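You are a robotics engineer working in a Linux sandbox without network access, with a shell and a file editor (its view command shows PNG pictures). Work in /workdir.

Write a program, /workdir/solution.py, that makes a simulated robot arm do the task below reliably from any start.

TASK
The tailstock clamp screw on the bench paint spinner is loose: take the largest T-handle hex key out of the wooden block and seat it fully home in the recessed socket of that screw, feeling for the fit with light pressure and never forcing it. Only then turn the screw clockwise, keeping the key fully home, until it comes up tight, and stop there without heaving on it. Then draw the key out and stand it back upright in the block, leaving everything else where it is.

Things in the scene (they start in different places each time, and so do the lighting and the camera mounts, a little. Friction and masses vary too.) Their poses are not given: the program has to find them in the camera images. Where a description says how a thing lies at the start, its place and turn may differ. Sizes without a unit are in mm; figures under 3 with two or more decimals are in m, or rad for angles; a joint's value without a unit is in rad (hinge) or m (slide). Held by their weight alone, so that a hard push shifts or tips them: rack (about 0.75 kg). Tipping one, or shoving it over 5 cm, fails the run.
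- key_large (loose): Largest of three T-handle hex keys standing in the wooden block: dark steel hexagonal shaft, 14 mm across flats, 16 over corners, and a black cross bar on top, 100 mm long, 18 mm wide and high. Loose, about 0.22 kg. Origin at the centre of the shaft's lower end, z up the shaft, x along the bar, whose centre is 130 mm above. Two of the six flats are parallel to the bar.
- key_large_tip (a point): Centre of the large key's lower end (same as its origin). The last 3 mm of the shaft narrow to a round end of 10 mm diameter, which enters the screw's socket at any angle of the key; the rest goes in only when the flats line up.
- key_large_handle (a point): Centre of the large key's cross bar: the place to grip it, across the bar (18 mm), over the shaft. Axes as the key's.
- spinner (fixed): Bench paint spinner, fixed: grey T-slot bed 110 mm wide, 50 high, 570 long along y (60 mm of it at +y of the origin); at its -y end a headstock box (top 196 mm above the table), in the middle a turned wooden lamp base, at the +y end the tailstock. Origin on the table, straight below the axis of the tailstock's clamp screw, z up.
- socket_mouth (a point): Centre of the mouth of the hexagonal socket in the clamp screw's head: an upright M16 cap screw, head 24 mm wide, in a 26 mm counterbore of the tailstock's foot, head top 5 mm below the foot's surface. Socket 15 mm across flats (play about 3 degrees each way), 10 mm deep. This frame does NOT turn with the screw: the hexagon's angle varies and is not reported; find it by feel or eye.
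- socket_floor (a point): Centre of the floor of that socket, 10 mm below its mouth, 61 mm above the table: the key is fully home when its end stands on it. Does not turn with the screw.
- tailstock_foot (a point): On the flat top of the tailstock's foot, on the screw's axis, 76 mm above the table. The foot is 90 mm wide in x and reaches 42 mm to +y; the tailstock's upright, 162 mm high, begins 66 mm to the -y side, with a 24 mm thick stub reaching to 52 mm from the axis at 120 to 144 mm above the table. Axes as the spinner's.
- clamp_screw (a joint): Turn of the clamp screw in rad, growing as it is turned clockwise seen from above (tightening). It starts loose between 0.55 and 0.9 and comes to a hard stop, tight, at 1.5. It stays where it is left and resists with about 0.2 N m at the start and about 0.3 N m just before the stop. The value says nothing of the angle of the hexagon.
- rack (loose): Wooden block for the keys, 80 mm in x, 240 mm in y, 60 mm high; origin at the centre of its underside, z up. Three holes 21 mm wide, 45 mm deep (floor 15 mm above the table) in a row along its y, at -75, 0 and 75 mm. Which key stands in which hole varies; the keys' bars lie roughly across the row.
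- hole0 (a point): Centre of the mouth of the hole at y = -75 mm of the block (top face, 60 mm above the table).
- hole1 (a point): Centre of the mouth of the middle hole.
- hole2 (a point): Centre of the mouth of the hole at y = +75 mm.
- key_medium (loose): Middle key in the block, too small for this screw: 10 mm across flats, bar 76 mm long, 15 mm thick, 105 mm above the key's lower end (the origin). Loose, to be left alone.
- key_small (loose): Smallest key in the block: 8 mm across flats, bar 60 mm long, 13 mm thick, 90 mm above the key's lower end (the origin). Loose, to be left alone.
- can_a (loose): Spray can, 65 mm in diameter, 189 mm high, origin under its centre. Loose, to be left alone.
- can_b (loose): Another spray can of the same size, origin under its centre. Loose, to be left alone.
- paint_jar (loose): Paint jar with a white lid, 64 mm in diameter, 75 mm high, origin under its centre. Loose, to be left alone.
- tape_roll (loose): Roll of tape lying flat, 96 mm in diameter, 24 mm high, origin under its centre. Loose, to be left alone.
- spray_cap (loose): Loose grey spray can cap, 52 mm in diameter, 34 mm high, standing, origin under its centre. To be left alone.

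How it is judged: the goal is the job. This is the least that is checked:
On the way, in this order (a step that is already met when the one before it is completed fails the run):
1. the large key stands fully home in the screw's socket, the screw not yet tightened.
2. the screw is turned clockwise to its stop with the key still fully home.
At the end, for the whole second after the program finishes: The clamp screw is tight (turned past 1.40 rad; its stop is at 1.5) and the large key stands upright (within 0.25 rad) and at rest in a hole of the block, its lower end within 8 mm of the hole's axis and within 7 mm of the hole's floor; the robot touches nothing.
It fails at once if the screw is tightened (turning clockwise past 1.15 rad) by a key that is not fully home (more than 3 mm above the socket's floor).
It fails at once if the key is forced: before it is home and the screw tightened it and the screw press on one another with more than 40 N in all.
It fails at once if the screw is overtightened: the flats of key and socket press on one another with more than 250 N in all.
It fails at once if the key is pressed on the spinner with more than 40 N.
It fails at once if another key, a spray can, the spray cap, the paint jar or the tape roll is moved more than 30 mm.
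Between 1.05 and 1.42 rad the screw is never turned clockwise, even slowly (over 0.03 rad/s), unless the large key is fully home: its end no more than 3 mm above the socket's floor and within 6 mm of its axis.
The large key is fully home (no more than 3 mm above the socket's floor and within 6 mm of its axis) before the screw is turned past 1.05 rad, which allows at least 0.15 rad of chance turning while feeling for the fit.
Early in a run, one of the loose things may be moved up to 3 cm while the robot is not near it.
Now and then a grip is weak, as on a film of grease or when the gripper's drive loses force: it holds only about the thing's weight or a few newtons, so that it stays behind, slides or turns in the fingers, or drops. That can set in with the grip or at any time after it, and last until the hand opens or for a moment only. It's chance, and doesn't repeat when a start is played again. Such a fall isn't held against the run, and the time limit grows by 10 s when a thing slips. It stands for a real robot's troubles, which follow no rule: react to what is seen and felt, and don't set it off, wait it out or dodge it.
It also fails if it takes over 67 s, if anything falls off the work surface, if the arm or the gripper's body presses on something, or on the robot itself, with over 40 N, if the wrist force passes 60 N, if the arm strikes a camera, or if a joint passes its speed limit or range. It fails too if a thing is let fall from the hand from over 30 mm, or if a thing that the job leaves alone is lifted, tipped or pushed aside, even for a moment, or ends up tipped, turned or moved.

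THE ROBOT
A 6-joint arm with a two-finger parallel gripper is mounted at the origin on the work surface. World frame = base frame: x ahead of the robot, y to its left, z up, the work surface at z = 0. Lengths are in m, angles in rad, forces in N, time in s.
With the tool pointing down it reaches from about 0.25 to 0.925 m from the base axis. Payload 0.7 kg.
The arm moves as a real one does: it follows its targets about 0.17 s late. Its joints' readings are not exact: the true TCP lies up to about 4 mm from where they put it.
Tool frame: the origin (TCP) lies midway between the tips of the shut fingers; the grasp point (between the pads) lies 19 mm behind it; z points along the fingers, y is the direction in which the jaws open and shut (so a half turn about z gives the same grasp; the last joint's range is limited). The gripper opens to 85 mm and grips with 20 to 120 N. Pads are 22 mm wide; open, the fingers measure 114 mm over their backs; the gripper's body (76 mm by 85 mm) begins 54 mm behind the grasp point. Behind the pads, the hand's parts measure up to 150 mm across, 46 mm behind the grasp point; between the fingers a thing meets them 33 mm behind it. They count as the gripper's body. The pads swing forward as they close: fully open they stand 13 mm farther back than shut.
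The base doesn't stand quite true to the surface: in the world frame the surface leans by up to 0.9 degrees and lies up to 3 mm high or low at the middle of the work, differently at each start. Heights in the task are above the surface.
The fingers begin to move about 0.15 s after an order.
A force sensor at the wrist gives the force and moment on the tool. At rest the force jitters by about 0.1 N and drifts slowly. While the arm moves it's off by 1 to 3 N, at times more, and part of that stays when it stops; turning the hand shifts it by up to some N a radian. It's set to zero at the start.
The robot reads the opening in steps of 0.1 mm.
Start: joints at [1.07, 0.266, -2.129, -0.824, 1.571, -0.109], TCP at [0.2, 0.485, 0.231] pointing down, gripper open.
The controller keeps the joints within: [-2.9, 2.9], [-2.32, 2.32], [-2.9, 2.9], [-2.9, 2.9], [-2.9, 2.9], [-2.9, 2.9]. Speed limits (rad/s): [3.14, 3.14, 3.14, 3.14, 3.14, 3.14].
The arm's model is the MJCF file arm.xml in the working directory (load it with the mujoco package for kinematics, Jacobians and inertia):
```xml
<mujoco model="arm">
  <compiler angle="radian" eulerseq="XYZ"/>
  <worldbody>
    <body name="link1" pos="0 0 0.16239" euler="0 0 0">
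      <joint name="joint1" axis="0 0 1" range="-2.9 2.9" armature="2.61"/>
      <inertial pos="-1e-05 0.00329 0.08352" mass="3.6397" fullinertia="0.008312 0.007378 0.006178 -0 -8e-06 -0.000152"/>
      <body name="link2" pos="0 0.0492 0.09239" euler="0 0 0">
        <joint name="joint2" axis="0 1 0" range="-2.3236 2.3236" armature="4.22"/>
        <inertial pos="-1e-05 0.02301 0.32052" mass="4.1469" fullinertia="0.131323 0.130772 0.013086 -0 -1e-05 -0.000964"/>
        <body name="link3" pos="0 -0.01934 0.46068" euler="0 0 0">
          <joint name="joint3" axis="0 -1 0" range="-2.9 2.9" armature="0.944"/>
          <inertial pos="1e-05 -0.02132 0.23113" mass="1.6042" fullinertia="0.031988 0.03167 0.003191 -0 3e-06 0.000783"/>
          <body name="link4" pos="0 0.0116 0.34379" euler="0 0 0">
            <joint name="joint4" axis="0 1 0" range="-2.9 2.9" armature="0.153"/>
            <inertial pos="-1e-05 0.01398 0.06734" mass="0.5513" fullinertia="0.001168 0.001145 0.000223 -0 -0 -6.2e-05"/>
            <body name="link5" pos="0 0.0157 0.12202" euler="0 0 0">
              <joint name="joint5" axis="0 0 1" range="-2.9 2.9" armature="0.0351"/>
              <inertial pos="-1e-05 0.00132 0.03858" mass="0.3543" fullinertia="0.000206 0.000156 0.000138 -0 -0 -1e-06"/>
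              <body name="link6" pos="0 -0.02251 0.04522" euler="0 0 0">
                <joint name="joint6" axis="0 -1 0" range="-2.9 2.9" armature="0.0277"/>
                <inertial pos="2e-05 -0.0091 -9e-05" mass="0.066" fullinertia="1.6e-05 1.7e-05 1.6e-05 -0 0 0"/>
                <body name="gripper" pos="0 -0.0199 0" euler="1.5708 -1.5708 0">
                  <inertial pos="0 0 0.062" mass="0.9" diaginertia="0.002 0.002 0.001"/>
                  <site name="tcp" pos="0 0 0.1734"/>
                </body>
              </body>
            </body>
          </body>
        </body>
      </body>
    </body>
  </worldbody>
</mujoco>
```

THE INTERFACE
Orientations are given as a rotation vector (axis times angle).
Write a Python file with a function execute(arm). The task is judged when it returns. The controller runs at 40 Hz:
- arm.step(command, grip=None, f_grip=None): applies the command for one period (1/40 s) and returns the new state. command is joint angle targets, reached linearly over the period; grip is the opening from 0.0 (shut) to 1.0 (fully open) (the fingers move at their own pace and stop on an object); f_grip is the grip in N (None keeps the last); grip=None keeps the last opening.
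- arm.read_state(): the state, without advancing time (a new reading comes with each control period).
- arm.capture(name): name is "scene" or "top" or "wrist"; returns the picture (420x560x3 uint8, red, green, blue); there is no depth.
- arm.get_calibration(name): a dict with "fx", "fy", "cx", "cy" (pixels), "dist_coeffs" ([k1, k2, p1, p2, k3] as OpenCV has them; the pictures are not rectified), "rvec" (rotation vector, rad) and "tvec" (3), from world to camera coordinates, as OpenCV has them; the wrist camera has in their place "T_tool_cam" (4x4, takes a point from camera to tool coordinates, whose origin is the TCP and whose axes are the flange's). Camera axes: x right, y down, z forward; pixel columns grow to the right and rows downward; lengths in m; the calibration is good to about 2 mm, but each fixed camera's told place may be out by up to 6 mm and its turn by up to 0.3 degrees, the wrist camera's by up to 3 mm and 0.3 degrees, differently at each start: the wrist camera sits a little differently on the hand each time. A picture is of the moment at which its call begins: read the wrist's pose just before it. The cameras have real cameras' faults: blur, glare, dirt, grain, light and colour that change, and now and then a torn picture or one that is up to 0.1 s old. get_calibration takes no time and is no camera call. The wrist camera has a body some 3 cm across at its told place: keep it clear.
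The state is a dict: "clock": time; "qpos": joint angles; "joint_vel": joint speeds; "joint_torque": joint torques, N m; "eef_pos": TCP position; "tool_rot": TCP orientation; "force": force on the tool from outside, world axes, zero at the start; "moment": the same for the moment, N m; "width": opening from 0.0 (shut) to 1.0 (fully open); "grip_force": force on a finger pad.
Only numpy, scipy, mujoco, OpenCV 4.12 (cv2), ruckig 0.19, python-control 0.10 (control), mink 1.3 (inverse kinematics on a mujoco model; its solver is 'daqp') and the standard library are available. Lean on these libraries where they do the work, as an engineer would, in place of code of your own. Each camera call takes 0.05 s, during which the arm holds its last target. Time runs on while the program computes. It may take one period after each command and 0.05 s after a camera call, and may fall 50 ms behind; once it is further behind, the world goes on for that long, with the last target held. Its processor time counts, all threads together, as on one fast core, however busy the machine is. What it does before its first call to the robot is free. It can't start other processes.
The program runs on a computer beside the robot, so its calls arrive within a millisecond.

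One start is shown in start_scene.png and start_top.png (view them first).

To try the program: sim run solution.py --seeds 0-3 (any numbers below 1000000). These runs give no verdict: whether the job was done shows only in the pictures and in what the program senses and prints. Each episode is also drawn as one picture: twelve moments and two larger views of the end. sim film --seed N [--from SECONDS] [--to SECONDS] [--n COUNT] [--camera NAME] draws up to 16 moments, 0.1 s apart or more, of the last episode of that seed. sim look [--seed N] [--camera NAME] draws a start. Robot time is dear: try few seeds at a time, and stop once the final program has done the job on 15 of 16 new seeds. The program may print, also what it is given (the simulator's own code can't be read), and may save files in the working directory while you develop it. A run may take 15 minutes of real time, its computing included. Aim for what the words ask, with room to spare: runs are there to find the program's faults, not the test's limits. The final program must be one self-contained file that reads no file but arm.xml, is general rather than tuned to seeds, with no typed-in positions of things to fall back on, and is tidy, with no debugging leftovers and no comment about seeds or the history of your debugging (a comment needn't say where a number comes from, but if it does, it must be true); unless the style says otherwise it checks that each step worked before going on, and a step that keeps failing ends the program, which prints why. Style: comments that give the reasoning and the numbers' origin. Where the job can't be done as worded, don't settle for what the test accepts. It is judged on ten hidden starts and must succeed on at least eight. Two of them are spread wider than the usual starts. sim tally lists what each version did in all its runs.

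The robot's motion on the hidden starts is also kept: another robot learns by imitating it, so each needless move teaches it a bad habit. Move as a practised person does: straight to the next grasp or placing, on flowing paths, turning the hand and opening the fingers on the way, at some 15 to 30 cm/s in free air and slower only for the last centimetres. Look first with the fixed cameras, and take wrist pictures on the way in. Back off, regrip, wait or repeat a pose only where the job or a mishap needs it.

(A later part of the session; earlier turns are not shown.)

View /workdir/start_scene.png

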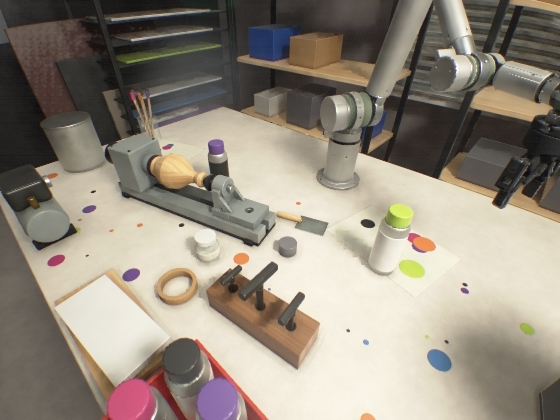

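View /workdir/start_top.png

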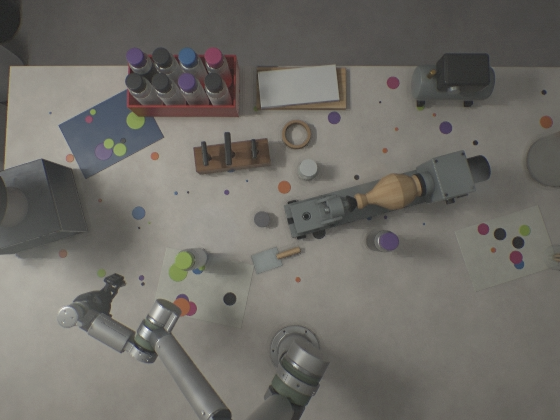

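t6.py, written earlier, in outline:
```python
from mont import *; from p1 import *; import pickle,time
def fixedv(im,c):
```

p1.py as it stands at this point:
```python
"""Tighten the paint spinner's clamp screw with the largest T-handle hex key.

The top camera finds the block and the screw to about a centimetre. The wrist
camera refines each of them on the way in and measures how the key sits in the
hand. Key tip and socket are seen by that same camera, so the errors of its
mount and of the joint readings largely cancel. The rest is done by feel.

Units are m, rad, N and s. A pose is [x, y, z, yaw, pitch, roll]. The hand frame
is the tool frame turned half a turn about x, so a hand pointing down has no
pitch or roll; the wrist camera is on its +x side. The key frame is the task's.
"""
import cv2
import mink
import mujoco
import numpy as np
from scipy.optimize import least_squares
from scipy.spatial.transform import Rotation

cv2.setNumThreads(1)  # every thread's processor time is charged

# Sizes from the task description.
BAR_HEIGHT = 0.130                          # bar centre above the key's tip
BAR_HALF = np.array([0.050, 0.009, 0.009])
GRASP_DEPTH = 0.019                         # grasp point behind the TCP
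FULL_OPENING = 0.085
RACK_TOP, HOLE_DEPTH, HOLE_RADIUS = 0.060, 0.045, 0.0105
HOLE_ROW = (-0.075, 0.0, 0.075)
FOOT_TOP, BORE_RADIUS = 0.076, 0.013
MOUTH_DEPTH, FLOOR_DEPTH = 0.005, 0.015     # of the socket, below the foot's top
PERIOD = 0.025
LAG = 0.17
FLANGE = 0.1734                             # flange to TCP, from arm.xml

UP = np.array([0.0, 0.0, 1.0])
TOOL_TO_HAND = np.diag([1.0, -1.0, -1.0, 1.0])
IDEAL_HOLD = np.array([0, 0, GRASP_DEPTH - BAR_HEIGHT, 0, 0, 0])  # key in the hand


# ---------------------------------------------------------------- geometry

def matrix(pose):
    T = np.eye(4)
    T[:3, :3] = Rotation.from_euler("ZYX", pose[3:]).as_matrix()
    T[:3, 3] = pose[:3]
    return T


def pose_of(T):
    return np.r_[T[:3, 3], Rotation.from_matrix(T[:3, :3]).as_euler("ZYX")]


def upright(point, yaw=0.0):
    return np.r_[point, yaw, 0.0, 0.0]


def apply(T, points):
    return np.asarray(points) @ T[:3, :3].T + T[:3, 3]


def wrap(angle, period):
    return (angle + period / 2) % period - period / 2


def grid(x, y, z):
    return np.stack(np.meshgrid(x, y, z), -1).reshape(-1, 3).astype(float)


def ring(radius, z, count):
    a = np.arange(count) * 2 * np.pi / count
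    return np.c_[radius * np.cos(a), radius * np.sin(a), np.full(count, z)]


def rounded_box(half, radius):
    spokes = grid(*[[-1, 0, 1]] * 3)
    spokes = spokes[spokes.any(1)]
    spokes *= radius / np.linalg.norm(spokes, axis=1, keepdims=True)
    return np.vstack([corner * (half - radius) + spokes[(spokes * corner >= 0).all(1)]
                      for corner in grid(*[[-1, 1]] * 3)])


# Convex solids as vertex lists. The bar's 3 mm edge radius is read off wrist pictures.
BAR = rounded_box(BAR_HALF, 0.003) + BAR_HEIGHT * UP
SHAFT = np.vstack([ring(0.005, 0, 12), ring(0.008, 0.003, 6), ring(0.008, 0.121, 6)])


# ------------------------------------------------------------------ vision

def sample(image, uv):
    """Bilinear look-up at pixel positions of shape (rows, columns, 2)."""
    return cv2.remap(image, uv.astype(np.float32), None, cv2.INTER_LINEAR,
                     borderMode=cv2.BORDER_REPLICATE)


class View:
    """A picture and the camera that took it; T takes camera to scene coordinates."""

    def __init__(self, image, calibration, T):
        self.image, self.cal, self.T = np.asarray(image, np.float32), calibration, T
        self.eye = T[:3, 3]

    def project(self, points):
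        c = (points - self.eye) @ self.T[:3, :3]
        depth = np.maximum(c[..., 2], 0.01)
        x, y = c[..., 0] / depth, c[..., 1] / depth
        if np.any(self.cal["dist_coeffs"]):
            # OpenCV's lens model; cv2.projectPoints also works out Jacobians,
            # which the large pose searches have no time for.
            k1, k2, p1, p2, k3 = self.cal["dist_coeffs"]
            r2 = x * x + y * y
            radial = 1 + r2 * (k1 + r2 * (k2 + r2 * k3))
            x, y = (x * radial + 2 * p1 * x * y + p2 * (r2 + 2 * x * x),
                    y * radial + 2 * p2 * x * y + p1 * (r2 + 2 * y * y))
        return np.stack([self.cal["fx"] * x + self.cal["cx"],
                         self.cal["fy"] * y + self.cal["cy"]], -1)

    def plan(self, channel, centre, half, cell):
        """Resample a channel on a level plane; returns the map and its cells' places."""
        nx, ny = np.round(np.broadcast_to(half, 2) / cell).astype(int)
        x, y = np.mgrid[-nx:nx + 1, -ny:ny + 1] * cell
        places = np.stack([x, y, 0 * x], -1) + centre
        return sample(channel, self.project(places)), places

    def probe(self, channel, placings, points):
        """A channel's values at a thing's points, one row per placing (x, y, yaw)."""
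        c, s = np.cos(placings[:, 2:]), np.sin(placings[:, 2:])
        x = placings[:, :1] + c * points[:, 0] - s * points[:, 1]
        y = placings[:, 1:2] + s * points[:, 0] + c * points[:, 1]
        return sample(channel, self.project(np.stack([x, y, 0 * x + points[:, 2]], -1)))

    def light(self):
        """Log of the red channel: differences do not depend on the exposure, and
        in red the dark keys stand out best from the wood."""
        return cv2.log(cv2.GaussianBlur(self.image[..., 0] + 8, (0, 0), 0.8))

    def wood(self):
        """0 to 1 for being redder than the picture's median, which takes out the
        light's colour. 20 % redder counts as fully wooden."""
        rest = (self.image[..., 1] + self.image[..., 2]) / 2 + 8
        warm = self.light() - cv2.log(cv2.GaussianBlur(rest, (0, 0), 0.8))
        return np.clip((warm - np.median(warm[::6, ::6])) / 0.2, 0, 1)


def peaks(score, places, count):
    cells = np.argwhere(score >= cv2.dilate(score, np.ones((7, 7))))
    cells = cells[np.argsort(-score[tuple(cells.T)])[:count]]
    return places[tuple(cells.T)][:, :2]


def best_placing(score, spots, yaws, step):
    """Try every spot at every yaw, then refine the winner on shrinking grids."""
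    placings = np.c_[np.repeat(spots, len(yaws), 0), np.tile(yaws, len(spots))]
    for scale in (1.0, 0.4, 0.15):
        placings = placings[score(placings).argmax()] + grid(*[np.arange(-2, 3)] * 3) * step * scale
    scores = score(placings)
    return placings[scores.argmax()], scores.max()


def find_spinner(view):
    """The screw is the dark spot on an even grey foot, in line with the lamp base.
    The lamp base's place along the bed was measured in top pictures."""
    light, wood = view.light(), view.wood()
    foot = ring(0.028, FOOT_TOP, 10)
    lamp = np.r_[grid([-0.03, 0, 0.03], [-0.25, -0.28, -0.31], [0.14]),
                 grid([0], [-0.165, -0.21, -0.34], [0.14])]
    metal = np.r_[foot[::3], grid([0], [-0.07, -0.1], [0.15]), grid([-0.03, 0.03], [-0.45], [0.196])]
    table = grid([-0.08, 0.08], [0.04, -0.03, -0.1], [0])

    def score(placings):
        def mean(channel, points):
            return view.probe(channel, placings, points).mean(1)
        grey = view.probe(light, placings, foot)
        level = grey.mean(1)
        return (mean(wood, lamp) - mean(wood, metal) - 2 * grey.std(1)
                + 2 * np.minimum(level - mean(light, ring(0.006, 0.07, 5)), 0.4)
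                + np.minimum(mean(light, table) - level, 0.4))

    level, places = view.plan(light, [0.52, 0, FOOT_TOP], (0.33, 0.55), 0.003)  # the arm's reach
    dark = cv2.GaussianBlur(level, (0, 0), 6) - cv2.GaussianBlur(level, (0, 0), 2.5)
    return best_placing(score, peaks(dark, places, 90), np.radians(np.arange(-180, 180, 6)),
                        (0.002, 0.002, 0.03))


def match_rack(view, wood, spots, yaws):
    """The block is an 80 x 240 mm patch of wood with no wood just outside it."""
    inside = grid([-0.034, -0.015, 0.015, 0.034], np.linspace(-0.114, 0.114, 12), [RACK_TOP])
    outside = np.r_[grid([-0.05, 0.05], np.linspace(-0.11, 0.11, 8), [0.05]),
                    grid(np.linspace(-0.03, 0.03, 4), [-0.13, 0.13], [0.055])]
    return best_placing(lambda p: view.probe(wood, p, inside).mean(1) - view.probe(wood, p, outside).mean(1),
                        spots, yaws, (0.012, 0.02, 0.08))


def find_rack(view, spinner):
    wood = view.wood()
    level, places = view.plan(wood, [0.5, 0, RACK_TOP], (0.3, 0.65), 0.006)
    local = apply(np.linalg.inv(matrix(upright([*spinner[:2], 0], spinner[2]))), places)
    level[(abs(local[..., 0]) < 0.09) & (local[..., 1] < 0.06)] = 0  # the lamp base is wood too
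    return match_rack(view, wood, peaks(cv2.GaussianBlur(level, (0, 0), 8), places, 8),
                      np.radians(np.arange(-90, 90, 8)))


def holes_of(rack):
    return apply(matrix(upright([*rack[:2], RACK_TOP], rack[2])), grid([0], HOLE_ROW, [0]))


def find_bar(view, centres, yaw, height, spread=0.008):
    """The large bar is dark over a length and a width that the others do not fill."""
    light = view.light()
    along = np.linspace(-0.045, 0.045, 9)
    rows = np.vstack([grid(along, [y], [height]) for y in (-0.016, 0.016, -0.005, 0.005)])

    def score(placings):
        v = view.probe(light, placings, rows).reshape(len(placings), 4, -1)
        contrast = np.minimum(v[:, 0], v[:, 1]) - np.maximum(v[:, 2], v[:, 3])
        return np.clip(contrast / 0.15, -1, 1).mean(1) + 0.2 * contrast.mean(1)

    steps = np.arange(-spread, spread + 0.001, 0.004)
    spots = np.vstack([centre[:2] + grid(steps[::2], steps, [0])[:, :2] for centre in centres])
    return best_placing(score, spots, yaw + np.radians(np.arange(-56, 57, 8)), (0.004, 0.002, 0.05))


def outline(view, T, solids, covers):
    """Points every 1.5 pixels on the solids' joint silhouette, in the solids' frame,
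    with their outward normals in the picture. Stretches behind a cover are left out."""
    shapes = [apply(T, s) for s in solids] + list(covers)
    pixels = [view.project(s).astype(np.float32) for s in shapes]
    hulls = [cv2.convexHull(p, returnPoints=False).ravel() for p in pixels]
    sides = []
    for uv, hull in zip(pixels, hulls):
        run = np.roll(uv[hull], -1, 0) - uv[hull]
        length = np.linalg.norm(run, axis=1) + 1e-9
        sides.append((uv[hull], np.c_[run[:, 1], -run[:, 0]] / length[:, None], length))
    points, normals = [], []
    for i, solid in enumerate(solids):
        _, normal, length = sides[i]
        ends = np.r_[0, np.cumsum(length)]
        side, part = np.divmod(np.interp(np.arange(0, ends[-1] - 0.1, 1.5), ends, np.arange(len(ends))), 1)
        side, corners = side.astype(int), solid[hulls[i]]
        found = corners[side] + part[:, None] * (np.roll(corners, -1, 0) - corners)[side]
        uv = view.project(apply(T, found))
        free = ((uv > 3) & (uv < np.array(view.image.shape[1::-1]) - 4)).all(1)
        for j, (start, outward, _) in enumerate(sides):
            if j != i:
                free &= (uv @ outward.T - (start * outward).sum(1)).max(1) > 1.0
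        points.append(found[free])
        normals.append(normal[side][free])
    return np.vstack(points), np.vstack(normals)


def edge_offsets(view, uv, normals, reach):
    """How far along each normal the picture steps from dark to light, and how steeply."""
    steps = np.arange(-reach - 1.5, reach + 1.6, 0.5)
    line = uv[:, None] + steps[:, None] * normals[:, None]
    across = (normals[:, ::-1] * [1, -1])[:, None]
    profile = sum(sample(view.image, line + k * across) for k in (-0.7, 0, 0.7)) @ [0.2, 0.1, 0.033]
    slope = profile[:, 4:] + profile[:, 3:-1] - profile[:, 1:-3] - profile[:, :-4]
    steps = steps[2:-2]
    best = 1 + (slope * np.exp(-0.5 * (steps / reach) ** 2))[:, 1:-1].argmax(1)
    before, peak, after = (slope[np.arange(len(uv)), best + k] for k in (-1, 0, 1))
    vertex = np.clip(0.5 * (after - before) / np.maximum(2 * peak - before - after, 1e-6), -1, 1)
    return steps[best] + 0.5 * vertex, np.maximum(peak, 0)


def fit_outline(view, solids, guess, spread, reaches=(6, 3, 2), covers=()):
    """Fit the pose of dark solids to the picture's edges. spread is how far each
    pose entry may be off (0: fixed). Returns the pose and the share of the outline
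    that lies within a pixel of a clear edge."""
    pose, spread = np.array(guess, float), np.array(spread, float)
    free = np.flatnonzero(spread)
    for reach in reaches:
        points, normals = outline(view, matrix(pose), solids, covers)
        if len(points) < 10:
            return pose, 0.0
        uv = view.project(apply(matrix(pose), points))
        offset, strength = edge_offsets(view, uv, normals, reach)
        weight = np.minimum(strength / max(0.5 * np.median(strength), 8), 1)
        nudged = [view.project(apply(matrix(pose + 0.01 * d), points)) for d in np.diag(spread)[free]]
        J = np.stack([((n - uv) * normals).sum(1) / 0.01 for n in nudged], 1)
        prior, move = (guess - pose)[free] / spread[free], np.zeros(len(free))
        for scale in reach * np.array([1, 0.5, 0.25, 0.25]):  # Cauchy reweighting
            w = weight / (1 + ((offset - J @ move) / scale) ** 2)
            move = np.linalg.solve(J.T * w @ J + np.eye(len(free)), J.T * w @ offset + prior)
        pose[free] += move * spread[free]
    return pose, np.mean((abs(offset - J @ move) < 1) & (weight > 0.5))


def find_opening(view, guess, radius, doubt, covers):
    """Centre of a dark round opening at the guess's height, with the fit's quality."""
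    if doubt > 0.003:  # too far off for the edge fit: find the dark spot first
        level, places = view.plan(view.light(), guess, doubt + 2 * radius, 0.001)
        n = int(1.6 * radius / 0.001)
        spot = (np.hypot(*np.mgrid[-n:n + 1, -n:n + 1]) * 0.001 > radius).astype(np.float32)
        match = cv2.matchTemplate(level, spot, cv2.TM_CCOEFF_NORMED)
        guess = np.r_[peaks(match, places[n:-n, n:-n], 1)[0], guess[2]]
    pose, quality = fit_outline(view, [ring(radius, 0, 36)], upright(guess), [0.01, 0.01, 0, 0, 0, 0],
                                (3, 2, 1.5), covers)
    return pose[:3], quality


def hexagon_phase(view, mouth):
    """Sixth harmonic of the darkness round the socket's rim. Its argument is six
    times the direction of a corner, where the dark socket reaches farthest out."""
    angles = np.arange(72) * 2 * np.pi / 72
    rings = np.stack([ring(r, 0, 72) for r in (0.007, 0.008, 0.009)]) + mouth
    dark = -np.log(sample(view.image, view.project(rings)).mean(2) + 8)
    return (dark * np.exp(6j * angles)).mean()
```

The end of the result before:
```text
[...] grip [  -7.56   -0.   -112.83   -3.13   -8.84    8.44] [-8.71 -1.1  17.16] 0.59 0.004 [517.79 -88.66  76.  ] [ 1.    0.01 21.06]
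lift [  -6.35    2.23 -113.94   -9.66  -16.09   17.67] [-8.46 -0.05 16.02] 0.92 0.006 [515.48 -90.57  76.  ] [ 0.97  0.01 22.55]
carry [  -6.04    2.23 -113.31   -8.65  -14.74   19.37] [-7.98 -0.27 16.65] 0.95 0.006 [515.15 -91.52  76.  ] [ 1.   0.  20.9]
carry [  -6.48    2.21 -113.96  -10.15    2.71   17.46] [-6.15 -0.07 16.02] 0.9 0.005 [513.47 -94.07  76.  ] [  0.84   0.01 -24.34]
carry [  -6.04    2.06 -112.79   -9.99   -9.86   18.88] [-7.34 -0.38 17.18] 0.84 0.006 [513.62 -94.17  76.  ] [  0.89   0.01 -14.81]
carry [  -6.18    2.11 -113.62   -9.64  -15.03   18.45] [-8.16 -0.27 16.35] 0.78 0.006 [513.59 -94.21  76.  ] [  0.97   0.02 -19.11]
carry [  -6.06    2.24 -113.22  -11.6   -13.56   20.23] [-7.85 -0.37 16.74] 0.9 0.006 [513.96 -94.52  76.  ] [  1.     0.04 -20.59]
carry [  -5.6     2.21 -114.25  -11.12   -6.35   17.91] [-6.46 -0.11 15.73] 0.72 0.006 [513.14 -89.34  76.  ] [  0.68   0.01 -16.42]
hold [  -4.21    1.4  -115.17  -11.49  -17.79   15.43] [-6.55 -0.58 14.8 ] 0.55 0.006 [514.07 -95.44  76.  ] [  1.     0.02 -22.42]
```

```bash
cd /workdir; sed -i 's/^from scipy.optimize import least_squares/import ruckig\nfrom scipy.optimize import least_squares/' p1.py
cat > p2.py <<'E'

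def fit_rack(view, rack, covers=()):
    """Sharpen the block's placing on its outline. In the ratio of blue to red the
    wood is dark and the table is light, in shadow or not."""
    ratio = 250 * (view.image[..., 2] + 8) / (view.image[..., 0] + 8)
    tinted = View(cv2.merge([cv2.GaussianBlur(ratio, (0, 0), 0.8)] * 3), view.cal, view.T)
    block = grid([-0.04, 0.04], [-0.12, 0.12], [0, RACK_TOP])
    pose, quality = fit_outline(tinted, [block], upright([*rack[:2], 0], rack[2]),
                                [0.01, 0.01, 0.004, 0.1, 0, 0], (8, 4, 2), covers)
    return pose[[0, 1, 3]], quality


def triangulate(sights, height):
    """Where the sight lines (eye, point, speed) meet; returns the point and how many
    agree. A picture taken at speed counts less, as it may be blurred or old, and the
    robust loss drops those that disagree. height is the z expected, within some 4 mm."""
    eyes, points, speeds = (np.array(column) for column in zip(*sights))
    slopes = (points - eyes)[:, :2] / (points - eyes)[:, 2:]
    sigma = (0.0003 + 0.006 * speeds)[:, None]

    def misses(p):
        return np.r_[((eyes[:, :2] + slopes * (p[2] - eyes[:, 2:]) - p[:2]) / sigma).ravel(),
                     (p[2] - height) / 0.004]

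    best = min((least_squares(misses, p, loss="cauchy", x_scale=0.001, max_nfev=12) for p in points[-3:]),
               key=lambda fit: fit.cost)
    return best.x, np.sum(np.linalg.norm(best.fun[:-1].reshape(-1, 2), axis=1) < 2.5)


# ------------------------------------------------------------------- robot

class Failure(Exception):
    """The job cannot go on."""


class Mishap(Exception):
    """A step went wrong in a way that may be put right."""


class Robot:
    """Moves the hand by strokes: jerk-limited displacements that add up. Starting one
    before the last has ended rounds the corner, or corrects the aim without a stop."""

    def __init__(self, arm):
        self.arm = arm
        self.ik = mink.Configuration(mujoco.MjModel.from_xml_path("arm.xml"))
        self.task = mink.FrameTask("tcp", "site", position_cost=1.0, orientation_cost=0.3)
        self.cals = {name: arm.get_calibration(name) for name in ("top", "scene", "wrist")}
        self.mount = TOOL_TO_HAND @ self.cals["wrist"]["T_tool_cam"]
        self.state = arm.read_state()
        self.ik.update(np.array(self.state["qpos"]))
        self.goal = pose_of(self.hand())    # where all the strokes end
        self.target = self.goal.copy()      # what is commanded now
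        self.strokes = []
        self.time = 0.0
        self.opening, self.squeeze = FULL_OPENING, GRIP
        self.wrenches = []

    def hand(self, state=None):
        state = state or self.state
        T = np.eye(4)
        T[:3, :3] = Rotation.from_rotvec(state["tool_rot"]).as_matrix()
        T[:3, 3] = state["eef_pos"]
        return T @ TOOL_TO_HAND

    def width(self):
        return self.state["width"] * FULL_OPENING

    def wrench(self, periods=1):
        return np.mean(self.wrenches[-periods:], 0)

    def move(self, goal, speed=0.28):
        """Start a stroke to the goal. A radian of turn counts as 0.2 m of travel."""
        change = goal - self.goal
        change[3:] = wrap(change[3:], 2 * np.pi)
        length = max(np.linalg.norm(change[:3]), 0.2 * np.linalg.norm(change[3:]), 1e-6)
        limits, profile = ruckig.InputParameter(1), ruckig.Trajectory(1)
        limits.target_position = [length]
        limits.max_velocity, limits.max_acceleration, limits.max_jerk = [speed], [0.6], [3.0]
        ruckig.Ruckig(1).calculate(limits, profile)
        self.strokes.append((self.time, profile, length, change))
        self.goal = self.goal + change

    def place(self, pose):
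        """Command a pose directly, for moves made by feel."""
        self.goal, self.strokes = np.array(pose), []

    def remaining(self):
        return max([start + profile.duration - self.time for start, profile, *_ in self.strokes], default=0.0)

    def step(self):
        # The strokes run on through a camera call (0.05 s), but not through a longer stall.
        self.time += PERIOD + min(self.arm.read_state()["clock"] - self.state["clock"], 0.05)
        self.strokes = [s for s in self.strokes if self.time < s[0] + s[1].duration]
        self.target = self.goal.copy()
        for start, profile, length, change in self.strokes:
            self.target -= change * (1 - profile.at_time(self.time - start)[0][0] / length)
        self.task.set_target(mink.SE3.from_matrix(matrix(self.target) @ TOOL_TO_HAND))
        before = self.ik.q
        for _ in range(2):
            self.ik.integrate_inplace(mink.solve_ik(self.ik, [self.task], 1.0, "daqp", damping=1e-7), 1.0)
        change = self.ik.q - before
        self.ik.update(before + change / max(1.0, abs(change).max() / (2.8 * PERIOD)))  # limit: 3.14 rad/s
        self.state = self.arm.step(self.ik.q, self.opening / FULL_OPENING, self.squeeze)
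        self.wrenches.append(np.r_[self.state["force"], self.state["moment"]])

    def fixed_view(self, name):
        cal, T = self.cals[name], np.eye(4)
        T[:3, :3], T[:3, 3] = Rotation.from_rotvec(cal["rvec"]).as_matrix(), cal["tvec"]
        return View(self.arm.capture(name), cal, np.linalg.inv(T))

    def wrist_view(self):
        T = self.hand(self.arm.read_state()) @ self.mount
        return View(self.arm.capture("wrist"), self.cals["wrist"], T)

    def speed(self):
        """The hand trails its target by its speed times the lag."""
        trail = self.target - pose_of(self.hand())
        return (np.linalg.norm(trail[:3]) + 0.1 * abs(wrap(trail[3], 2 * np.pi))) / LAG

    def calibrate_mount(self):
        """Correct the wrist camera's place from where it sees the fully open pads."""
        pads = [grid([-0.011, 0.011], [side * 0.0425, side * 0.049], [0.013, 0.05]) for side in (-1, 1)]
        links = [grid([-0.03, 0.015], [side * 0.03, side * 0.07], [0.042, 0.08]) for side in (-1, 1)]
        links.append(grid([-0.011, 0.014], [-0.049, -0.06], [0.013, 0.05]))
        usual = np.array([-0.0009, 0.0, 0.0015])  # mean fit of ten starts: the pads are not quite boxes
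        view = View(self.arm.capture("wrist"), self.cals["wrist"], self.mount)
        pose, quality = fit_outline(view, pads, upright(usual), [0.003] * 3 + [0] * 3, (8, 4, 2), links)
        if quality > 0.35 and np.linalg.norm(pose[:3] - usual) < 0.005:
            self.mount[:3, 3] -= pose[:3] - usual


# --------------------------------------------------------------------- job

GRIP = 70.0
PASSING_OPENING = 0.046
PRESS = 7.0
TIGHT = 0.48
FINGERS = grid([-0.06, 0.014], [-0.05, 0.05], [0, 0.06])  # what the fingers hide from the wrist camera


class Job:
    def __init__(self, arm):
        self.robot = Robot(arm)
        self.hold = IDEAL_HOLD.copy()
        self.holding = False

    def hand_for(self, key):
        return pose_of(matrix(key) @ np.linalg.inv(matrix(self.hold)))

    def key_now(self):
        return pose_of(self.robot.hand() @ matrix(self.hold))

    def key_target(self):
        return pose_of(matrix(self.robot.target) @ matrix(self.hold))

    def move_key(self, key, above=0.0, speed=0.28):
        self.robot.move(self.hand_for(key + upright(above * UP)), speed)

    def step(self):
        self.robot.step()
        if self.holding and self.robot.width() < 0.012:
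            raise Mishap("the key slipped out of the fingers")

    def wait(self, seconds):
        for _ in range(round(seconds / PERIOD)):
            self.step()

    def finish(self, early=0.0):
        while self.robot.remaining() > early:
            self.step()

    def survey(self):
        self.robot.calibrate_mount()
        for _ in range(4):
            view = self.robot.fixed_view("top")
            self.spinner, spinner_score = find_spinner(view)
            rack, rack_score = find_rack(view, self.spinner)
            if spinner_score > 1.3 and rack_score > 0.35:
                self.rack, q = fit_rack(view, rack)
                bar, s = find_bar(view, holes_of(self.rack), self.rack[2], 0.148, 0.016)
                self.key = upright([*bar[:2], RACK_TOP - HOLE_DEPTH], wrap(bar[2], np.pi))
                self.bore = np.r_[self.spinner[:2], FOOT_TOP]
                dbg('survey', spinner_score, rack_score, q, s, self.rack, bar, self.bore)
                return
        raise Failure("the top camera does not show the spinner and the block")

    def sight_key(self, search):
        view = self.robot.wrist_view()
        covers = [apply(self.robot.hand(), FINGERS)]
        key, rack = self.key, self.rack
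        if search:
            steps = np.arange(-2, 3) * 0.016
            rack, _ = match_rack(view, view.wood(), rack[:2] + grid(steps, steps, [0])[:, :2], rack[2] + np.array([-0.15, 0, 0.15]))
        rack, rack_quality = fit_rack(view, rack, covers)
        if rack_quality > 0.4:
            self.rack = rack
        if search:
            bar, _ = find_bar(view, holes_of(self.rack), self.rack[2], 0.146, 0.016)
            key = upright([*bar[:2], key[2]], key[3] + wrap(bar[2] - key[3], np.pi))
        key, quality = fit_outline(view, [BAR], key, [0.01, 0.01, 0.005, 0.2, 0, 0], covers=covers)
        dbg('sight', key[:4] * 1e3, quality, rack * 1e3, rack_quality, self.robot.speed())
        return key if quality > 0.55 else None

    def take_key(self):
        robot = self.robot
        robot.opening = PASSING_OPENING
        self.move_key(self.key, above=0.1)
        self.finish(0.35)
        seen = []
        for _ in range(12):
            key = self.sight_key(search=len(seen) < 2)
            if key is not None:
                seen.append(key)
                self.key = np.median(seen[-3:], 0) if len(seen) > 2 else key
                self.move_key(self.key, above=0.04, speed=0.1)
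                if len(seen) >= 5:
                    break
            self.wait(0.1)
        else:
            raise Failure("the wrist camera does not show the large key")
        holes = holes_of(self.rack)
        self.hole = holes[np.linalg.norm(holes[:, :2] - self.key[:2], axis=1).argmin()]
        self.hole[2] = self.key[2] + HOLE_DEPTH
        self.rest_yaw = self.key[3]
        dbg('off hole', (self.key[:3] - self.hole) * 1e3)
        self.move_key(self.key, speed=0.08)
        self.finish()
        self.grip()

    def grip(self):
        robot = self.robot
        robot.opening = 0.0
        for _ in range(40):
            self.step()
            if robot.state["grip_force"] > 0.8 * GRIP:
                break
        self.holding = True
        self.holds = []

    def watch_hold(self):
        view = self.robot.wrist_view()
        hold, quality = fit_outline(View(view.image, view.cal, self.robot.mount), [BAR, SHAFT], self.hold,
                                    [0.005, 0.002, 0.003, 0.01, 0.05, 0.015], covers=[FINGERS])
        dbg('hold', hold * 1e3, quality)
        if quality > 0.7:
            self.holds.append(hold)
            self.hold = np.median(self.holds[-7:], 0)
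        return view

    def carry(self, opening, radius, yaw, doubt):
        robot = self.robot
        start = self.key_target()
        self.move_key(upright([*start[:2], 0.15], start[3]), speed=0.2)
        while self.key_target()[2] < 0.1:
            self.watch_hold()
            self.wait(0.125)
        way = (opening - start[:3]) * [1, 1, 0]
        way /= np.linalg.norm(way)
        short = opening - 0.035 * way
        self.move_key(upright([*short[:2], 0.15], yaw))
        sights, views, lowered = [], [], False
        def look():
            nonlocal opening, doubt
            view = self.watch_hold()
            hand = robot.hand()
            if np.linalg.norm((self.key_now()[:3] - opening)[:2]) < 0.22:
                covers = [apply(hand @ matrix(self.hold), solid) for solid in (BAR, SHAFT)] + [apply(hand, FINGERS)]
                point, quality = find_opening(view, opening, radius, doubt, covers)
                dbg('open', point * 1e3, quality, robot.speed(), (self.key_now()[:3]-point)*1e3)
                if quality > 0.6:
                    sights.append((view.eye, point, robot.speed()))
                    views.append((view, point))
            self.wait(0.1)
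        while robot.remaining() > 0.1:
            look()
            if not lowered and np.linalg.norm((self.key_target()[:3] - short)[:2]) < 0.09:
                self.move_key(upright(short, yaw), above=0.018, speed=0.1)
                lowered = True
        self.move_key(upright(short + 0.012 * way, yaw), above=0.014, speed=0.025)
        for _ in range(4):
            look()
        point, agree = triangulate(sights, opening[2])
        dbg('tri', point * 1e3, agree, len(sights))
        return point, views

    def feel(self, key, turn=0.0, press=PRESS):
        """One period of compliant motion."""
        wrench = self.robot.wrench(2) - self.tare
        lever = FLANGE - self.hold[2]
        side = np.array([-wrench[4], wrench[3]]) / lever
        size = np.linalg.norm(side)
        if size > 0.4:
            key[:2] += side / size * min(0.0012 * (size - 0.4), 0.005) * PERIOD
        if wrench[2] < press:
            key[2] -= 0.009 * min(1 - wrench[2] / press, 1) * PERIOD
        elif wrench[2] > 2 * press:
            key[2] += 0.001 * (wrench[2] - 2 * press) * PERIOD
        key[3] += turn * PERIOD
        self.robot.place(self.hand_for(key))
        self.step()
        return self.robot.wrench() - self.tare

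    def depth(self):
        return self.bore[2] - self.key_now()[2]

    def sink(self, key, press=PRESS):
        """Press until the key has come to rest."""
        heights = []
        for _ in range(200):
            wrench = self.feel(key, press=press)
            heights.append(self.key_now()[2])
            if wrench[2] > 0.7 * press and len(heights) > 6 and heights[-7] - heights[-1] < 0.0002:
                return
        raise Mishap("the key does not come to rest")

    def seat(self):
        robot = self.robot
        way = self.bore - self.key[:3]
        best = np.arctan2(way[1], way[0]) + np.pi / 2
        yaw = best + np.clip(wrap(self.key[3] - best, 2 * np.pi), -0.3, 0.3)
        self.bore, views = self.carry(self.bore, BORE_RADIUS, yaw, 0.018)
        ph = [hexagon_phase(v, p + (p - v.eye) * (self.bore[2] - p[2]) / (p[2] - v.eye[2]) - MOUTH_DEPTH * UP) for v, p in views[-5:]]
        dbg('hex', np.abs(ph), np.degrees(np.angle(ph)) / 6)
        yaw += wrap(np.angle(sum(ph)) / 6 - yaw, np.pi / 3)
        key = upright(self.bore, yaw)
        self.move_key(key, above=0.008, speed=0.08)
        self.finish(0.2)
        key[2] -= 0.001
        self.move_key(key, speed=0.02)
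        self.finish(0.1)
        self.tare = robot.wrench(6)
        key = self.key_target()
        self.sink(key)
        first = self.depth()
        dbg('first', first * 1e3, (self.key_now()[:3] - self.bore) * 1e3, np.degrees(yaw))
        if first < 0.012:
            for _ in range(160):
                w = self.feel(key, 0.3)
                if self.depth() > max(first + 0.0015, 0.0105) or abs(w[5]) > 0.1:
                    break
            else:
                raise Failure("no fit")
            key[3] = self.key_now()[3]
            dbg('drop', self.depth() * 1e3, np.degrees(key[3]), w)
            self.sink(key)
        dbg('home', (self.key_now()[:3] - self.bore) * 1e3)
        if self.depth() < 0.012:
            raise Failure("not home")

    def tighten(self):
        key = self.key_target()
        start = self.key_now()[3]
        bit = None
        while True:
            turned = start - self.key_now()[3]
            w = self.feel(key, -np.interp(start - key[3], [0, 0.08, 0.45, 0.6], [0.25, 0.5, 0.5, 0.2]))
            if bit is None and w[5] > 0.1:
                bit = self.key_now()[3]; dbg('bite', np.degrees(bit))
            if w[5] > TIGHT:
                break
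            if turned > 1.5:
                raise Failure("no stop")
        dbg('tight', turned, w, (self.key_now()[:3] - self.bore) * 1e3)
        key[3] = self.key_now()[3] + 0.06
        for _ in range(10):
            self.feel(key)

    def put_back(self):
        robot = self.robot
        start = self.key_target()
        self.move_key(start, above=0.02, speed=0.04)
        self.finish(0.2)
        self.move_key(upright([*start[:2], 0.15], start[3]), speed=0.2)
        self.wait(0.2)
        self.holds = []
        key = upright(self.hole, self.rest_yaw)
        self.move_key(key, above=0.15 - key[2])
        while robot.remaining() > 0.35:
            self.watch_hold()
            self.wait(0.15)
        self.move_key(key, above=0.008, speed=0.15)
        self.finish(0.2)
        self.move_key(key, above=-0.041, speed=0.05)
        self.tare = robot.wrench(10)
        self.finish(0.05)
        key = self.key_target()
        for _ in range(80):
            if self.feel(key)[2] > 3:
                break
        dbg('down', (self.key_now()[:3] - self.hole) * 1e3)
        self.holding = False
        robot.opening = PASSING_OPENING
        self.wait(0.35)
        self.move_key(key, above=0.08)
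        self.finish()
        self.wait(0.2)
        self.sight_key(False)


def execute(arm):
    job = Job(arm)
    try:
        job.survey()
        job.take_key()
        job.seat()
        job.tighten()
        job.put_back()
    except (Failure, Mishap) as why:
        print("Stopped:", why)
E
cat > devtail.py <<'E'

import pickle
_ex=execute; _A=None
def dbg(tag,*a):
    t=_A.read_state()['clock']; _A.msgs.append((t,tag,a))
    if tag not in ('hold','open','sight'):
        print('%.2f'%t,tag,*[x if isinstance(x,str) else np.round(np.array(x,float),2).tolist() for x in a])
class Log:
    def __init__(s,a): s.a=a; s.log=[]; s.pics=[]; s.msgs=[]; s.get_calibration=a.get_calibration; s.read_state=a.read_state
    def step(s,q,*a):
        st=s.a.step(q,*a); s.log.append((q,a,st)); return st
    def capture(s,n):
        st=s.a.read_state(); im=s.a.capture(n); s.pics.append((n,st,im)); return im
def execute(arm):
    global _A
    _A=Log(arm); cal={n:arm.get_calibration(n) for n in ('top','scene','wrist')}
    try: _ex(_A)
    finally:
        i=int(abs(cal['top']['tvec'][0])*1e9)%100000; print('ID',i)
        pickle.dump((cal,_A.log,_A.pics,_A.msgs),open(f'data/r_{i}.pk','wb'))
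E
cat > go.sh <<'E'
cat p1.py p2.py $2 devtail.py > dev.py; sim run dev.py --seeds $1 | tee out.txt | grep -v '^    ID\|printed:'
awk '/^seed [0-9]+:/{s=$2;sub(":","",s)} /^    ID/{system("mv data/r_"$2".pk data/run"s".pk")}' out.txt
E
cat > pl.py <<'E'
from t6 import *; import sys
c,l,p,m=pickle.load(open(f'data/run{sys.argv[1]}.pk','rb')); a,b=map(float,sys.argv[2:4])
l=[x for x in l if a<x[2]['clock']<b]; g=lambda k:np.array([x[2][k] for x in l]); P=np.array([pose_of(handT(x[2])@matrix(IDEAL_HOLD)) for x in l])
plot(g('clock'),[('xy',np.clip((P[:,:2]-np.median(P[:,:2],0))*1e3,-6,6)),('z',np.minimum(P[:,2]*1e3,90)),('yaw',P[:,3]),('F',g('force')),('Mxy',g('moment')[:,:2]),('Mz',g('moment')[:,2]),('w',np.minimum(g('width')*85,22)),('gf',g('grip_force'))],H=140,W=1500)
if len(sys.argv)>4:
  for t,tag,x in m:
    if tag in sys.argv[4]: print('%.2f'%t,tag,*[np.round(np.array(y,float),2).tolist() for y in x])
E
sh go.sh 0-1; python pl.py 0 2 30 hold,open,sight
```

View /workdir/m.png

```text
seed 0: ran (5.77 s)
  peaks (forces smoothed over 0.04 s; joint_speed as a share of its limit): {'wrist_N': 6.82, 'joint_speed': 0.22}
    0.10 survey 2.08 0.61 0.97 0.61 [0.46, 0.26, 0.2] [0.44, 0.33, -0.1] [0.52, -0.09, 0.08]
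    2.05 off hole [0.3, -4.41, -45.0]
    Stopped: the key slipped out of the fingers
seed 1: ran (17.3 s)
  peaks (forces smoothed over 0.04 s; joint_speed as a share of its limit): {'wrist_N': 10.89, 'joint_speed': 0.32}
    0.10 survey 2.0 0.8 0.88 0.96 [0.39, 0.38, -0.1] [0.38, 0.37, -0.37] [0.54, 0.02, 0.08]
    2.12 off hole [5.8, 0.87, -45.0]
    7.03 tri [544.73, 7.24, 77.16] 11.0 11.0
    7.03 hex [0.04, 0.04, 0.04, 0.04, 0.03] [3.95, 3.0, 1.53, 1.95, 5.24]
    9.90 first 13.59 [1.33, -0.12, -13.59] 3.03
    9.90 home [1.33, -0.12, -13.59]
    Stopped: no stop
seed 0 drawn, picture: /workdir/pics/film_13_0.png
seed 1 drawn, picture: /workdir/pics/film_13_1.png
2 run
1.45 sight [472.81, 180.18, 8.17, 444.06] 0.74 [455.47, 255.93, 221.01] 0.88 0.3
1.60 sight [472.14, 179.91, 8.18, 442.11] 0.77 [454.04, 258.27, 222.22] 0.83 0.2
1.75 sight [471.85, 180.09, 9.71, 433.3] 0.86 [453.42, 259.0, 221.42] 0.8 0.11
1.90 sight [471.18, 180.19, 9.79, 435.89] 0.85 [453.49, 258.73, 225.81] 0.78 0.13
2.05 sight [470.15, 179.17, 7.79, 435.53] 0.85 [454.07, 257.6, 226.02] 0.8 0.14
4.45 hold [6.82, 8.21, -112.56, -9.18, -52.03, 48.66] 0.54
```

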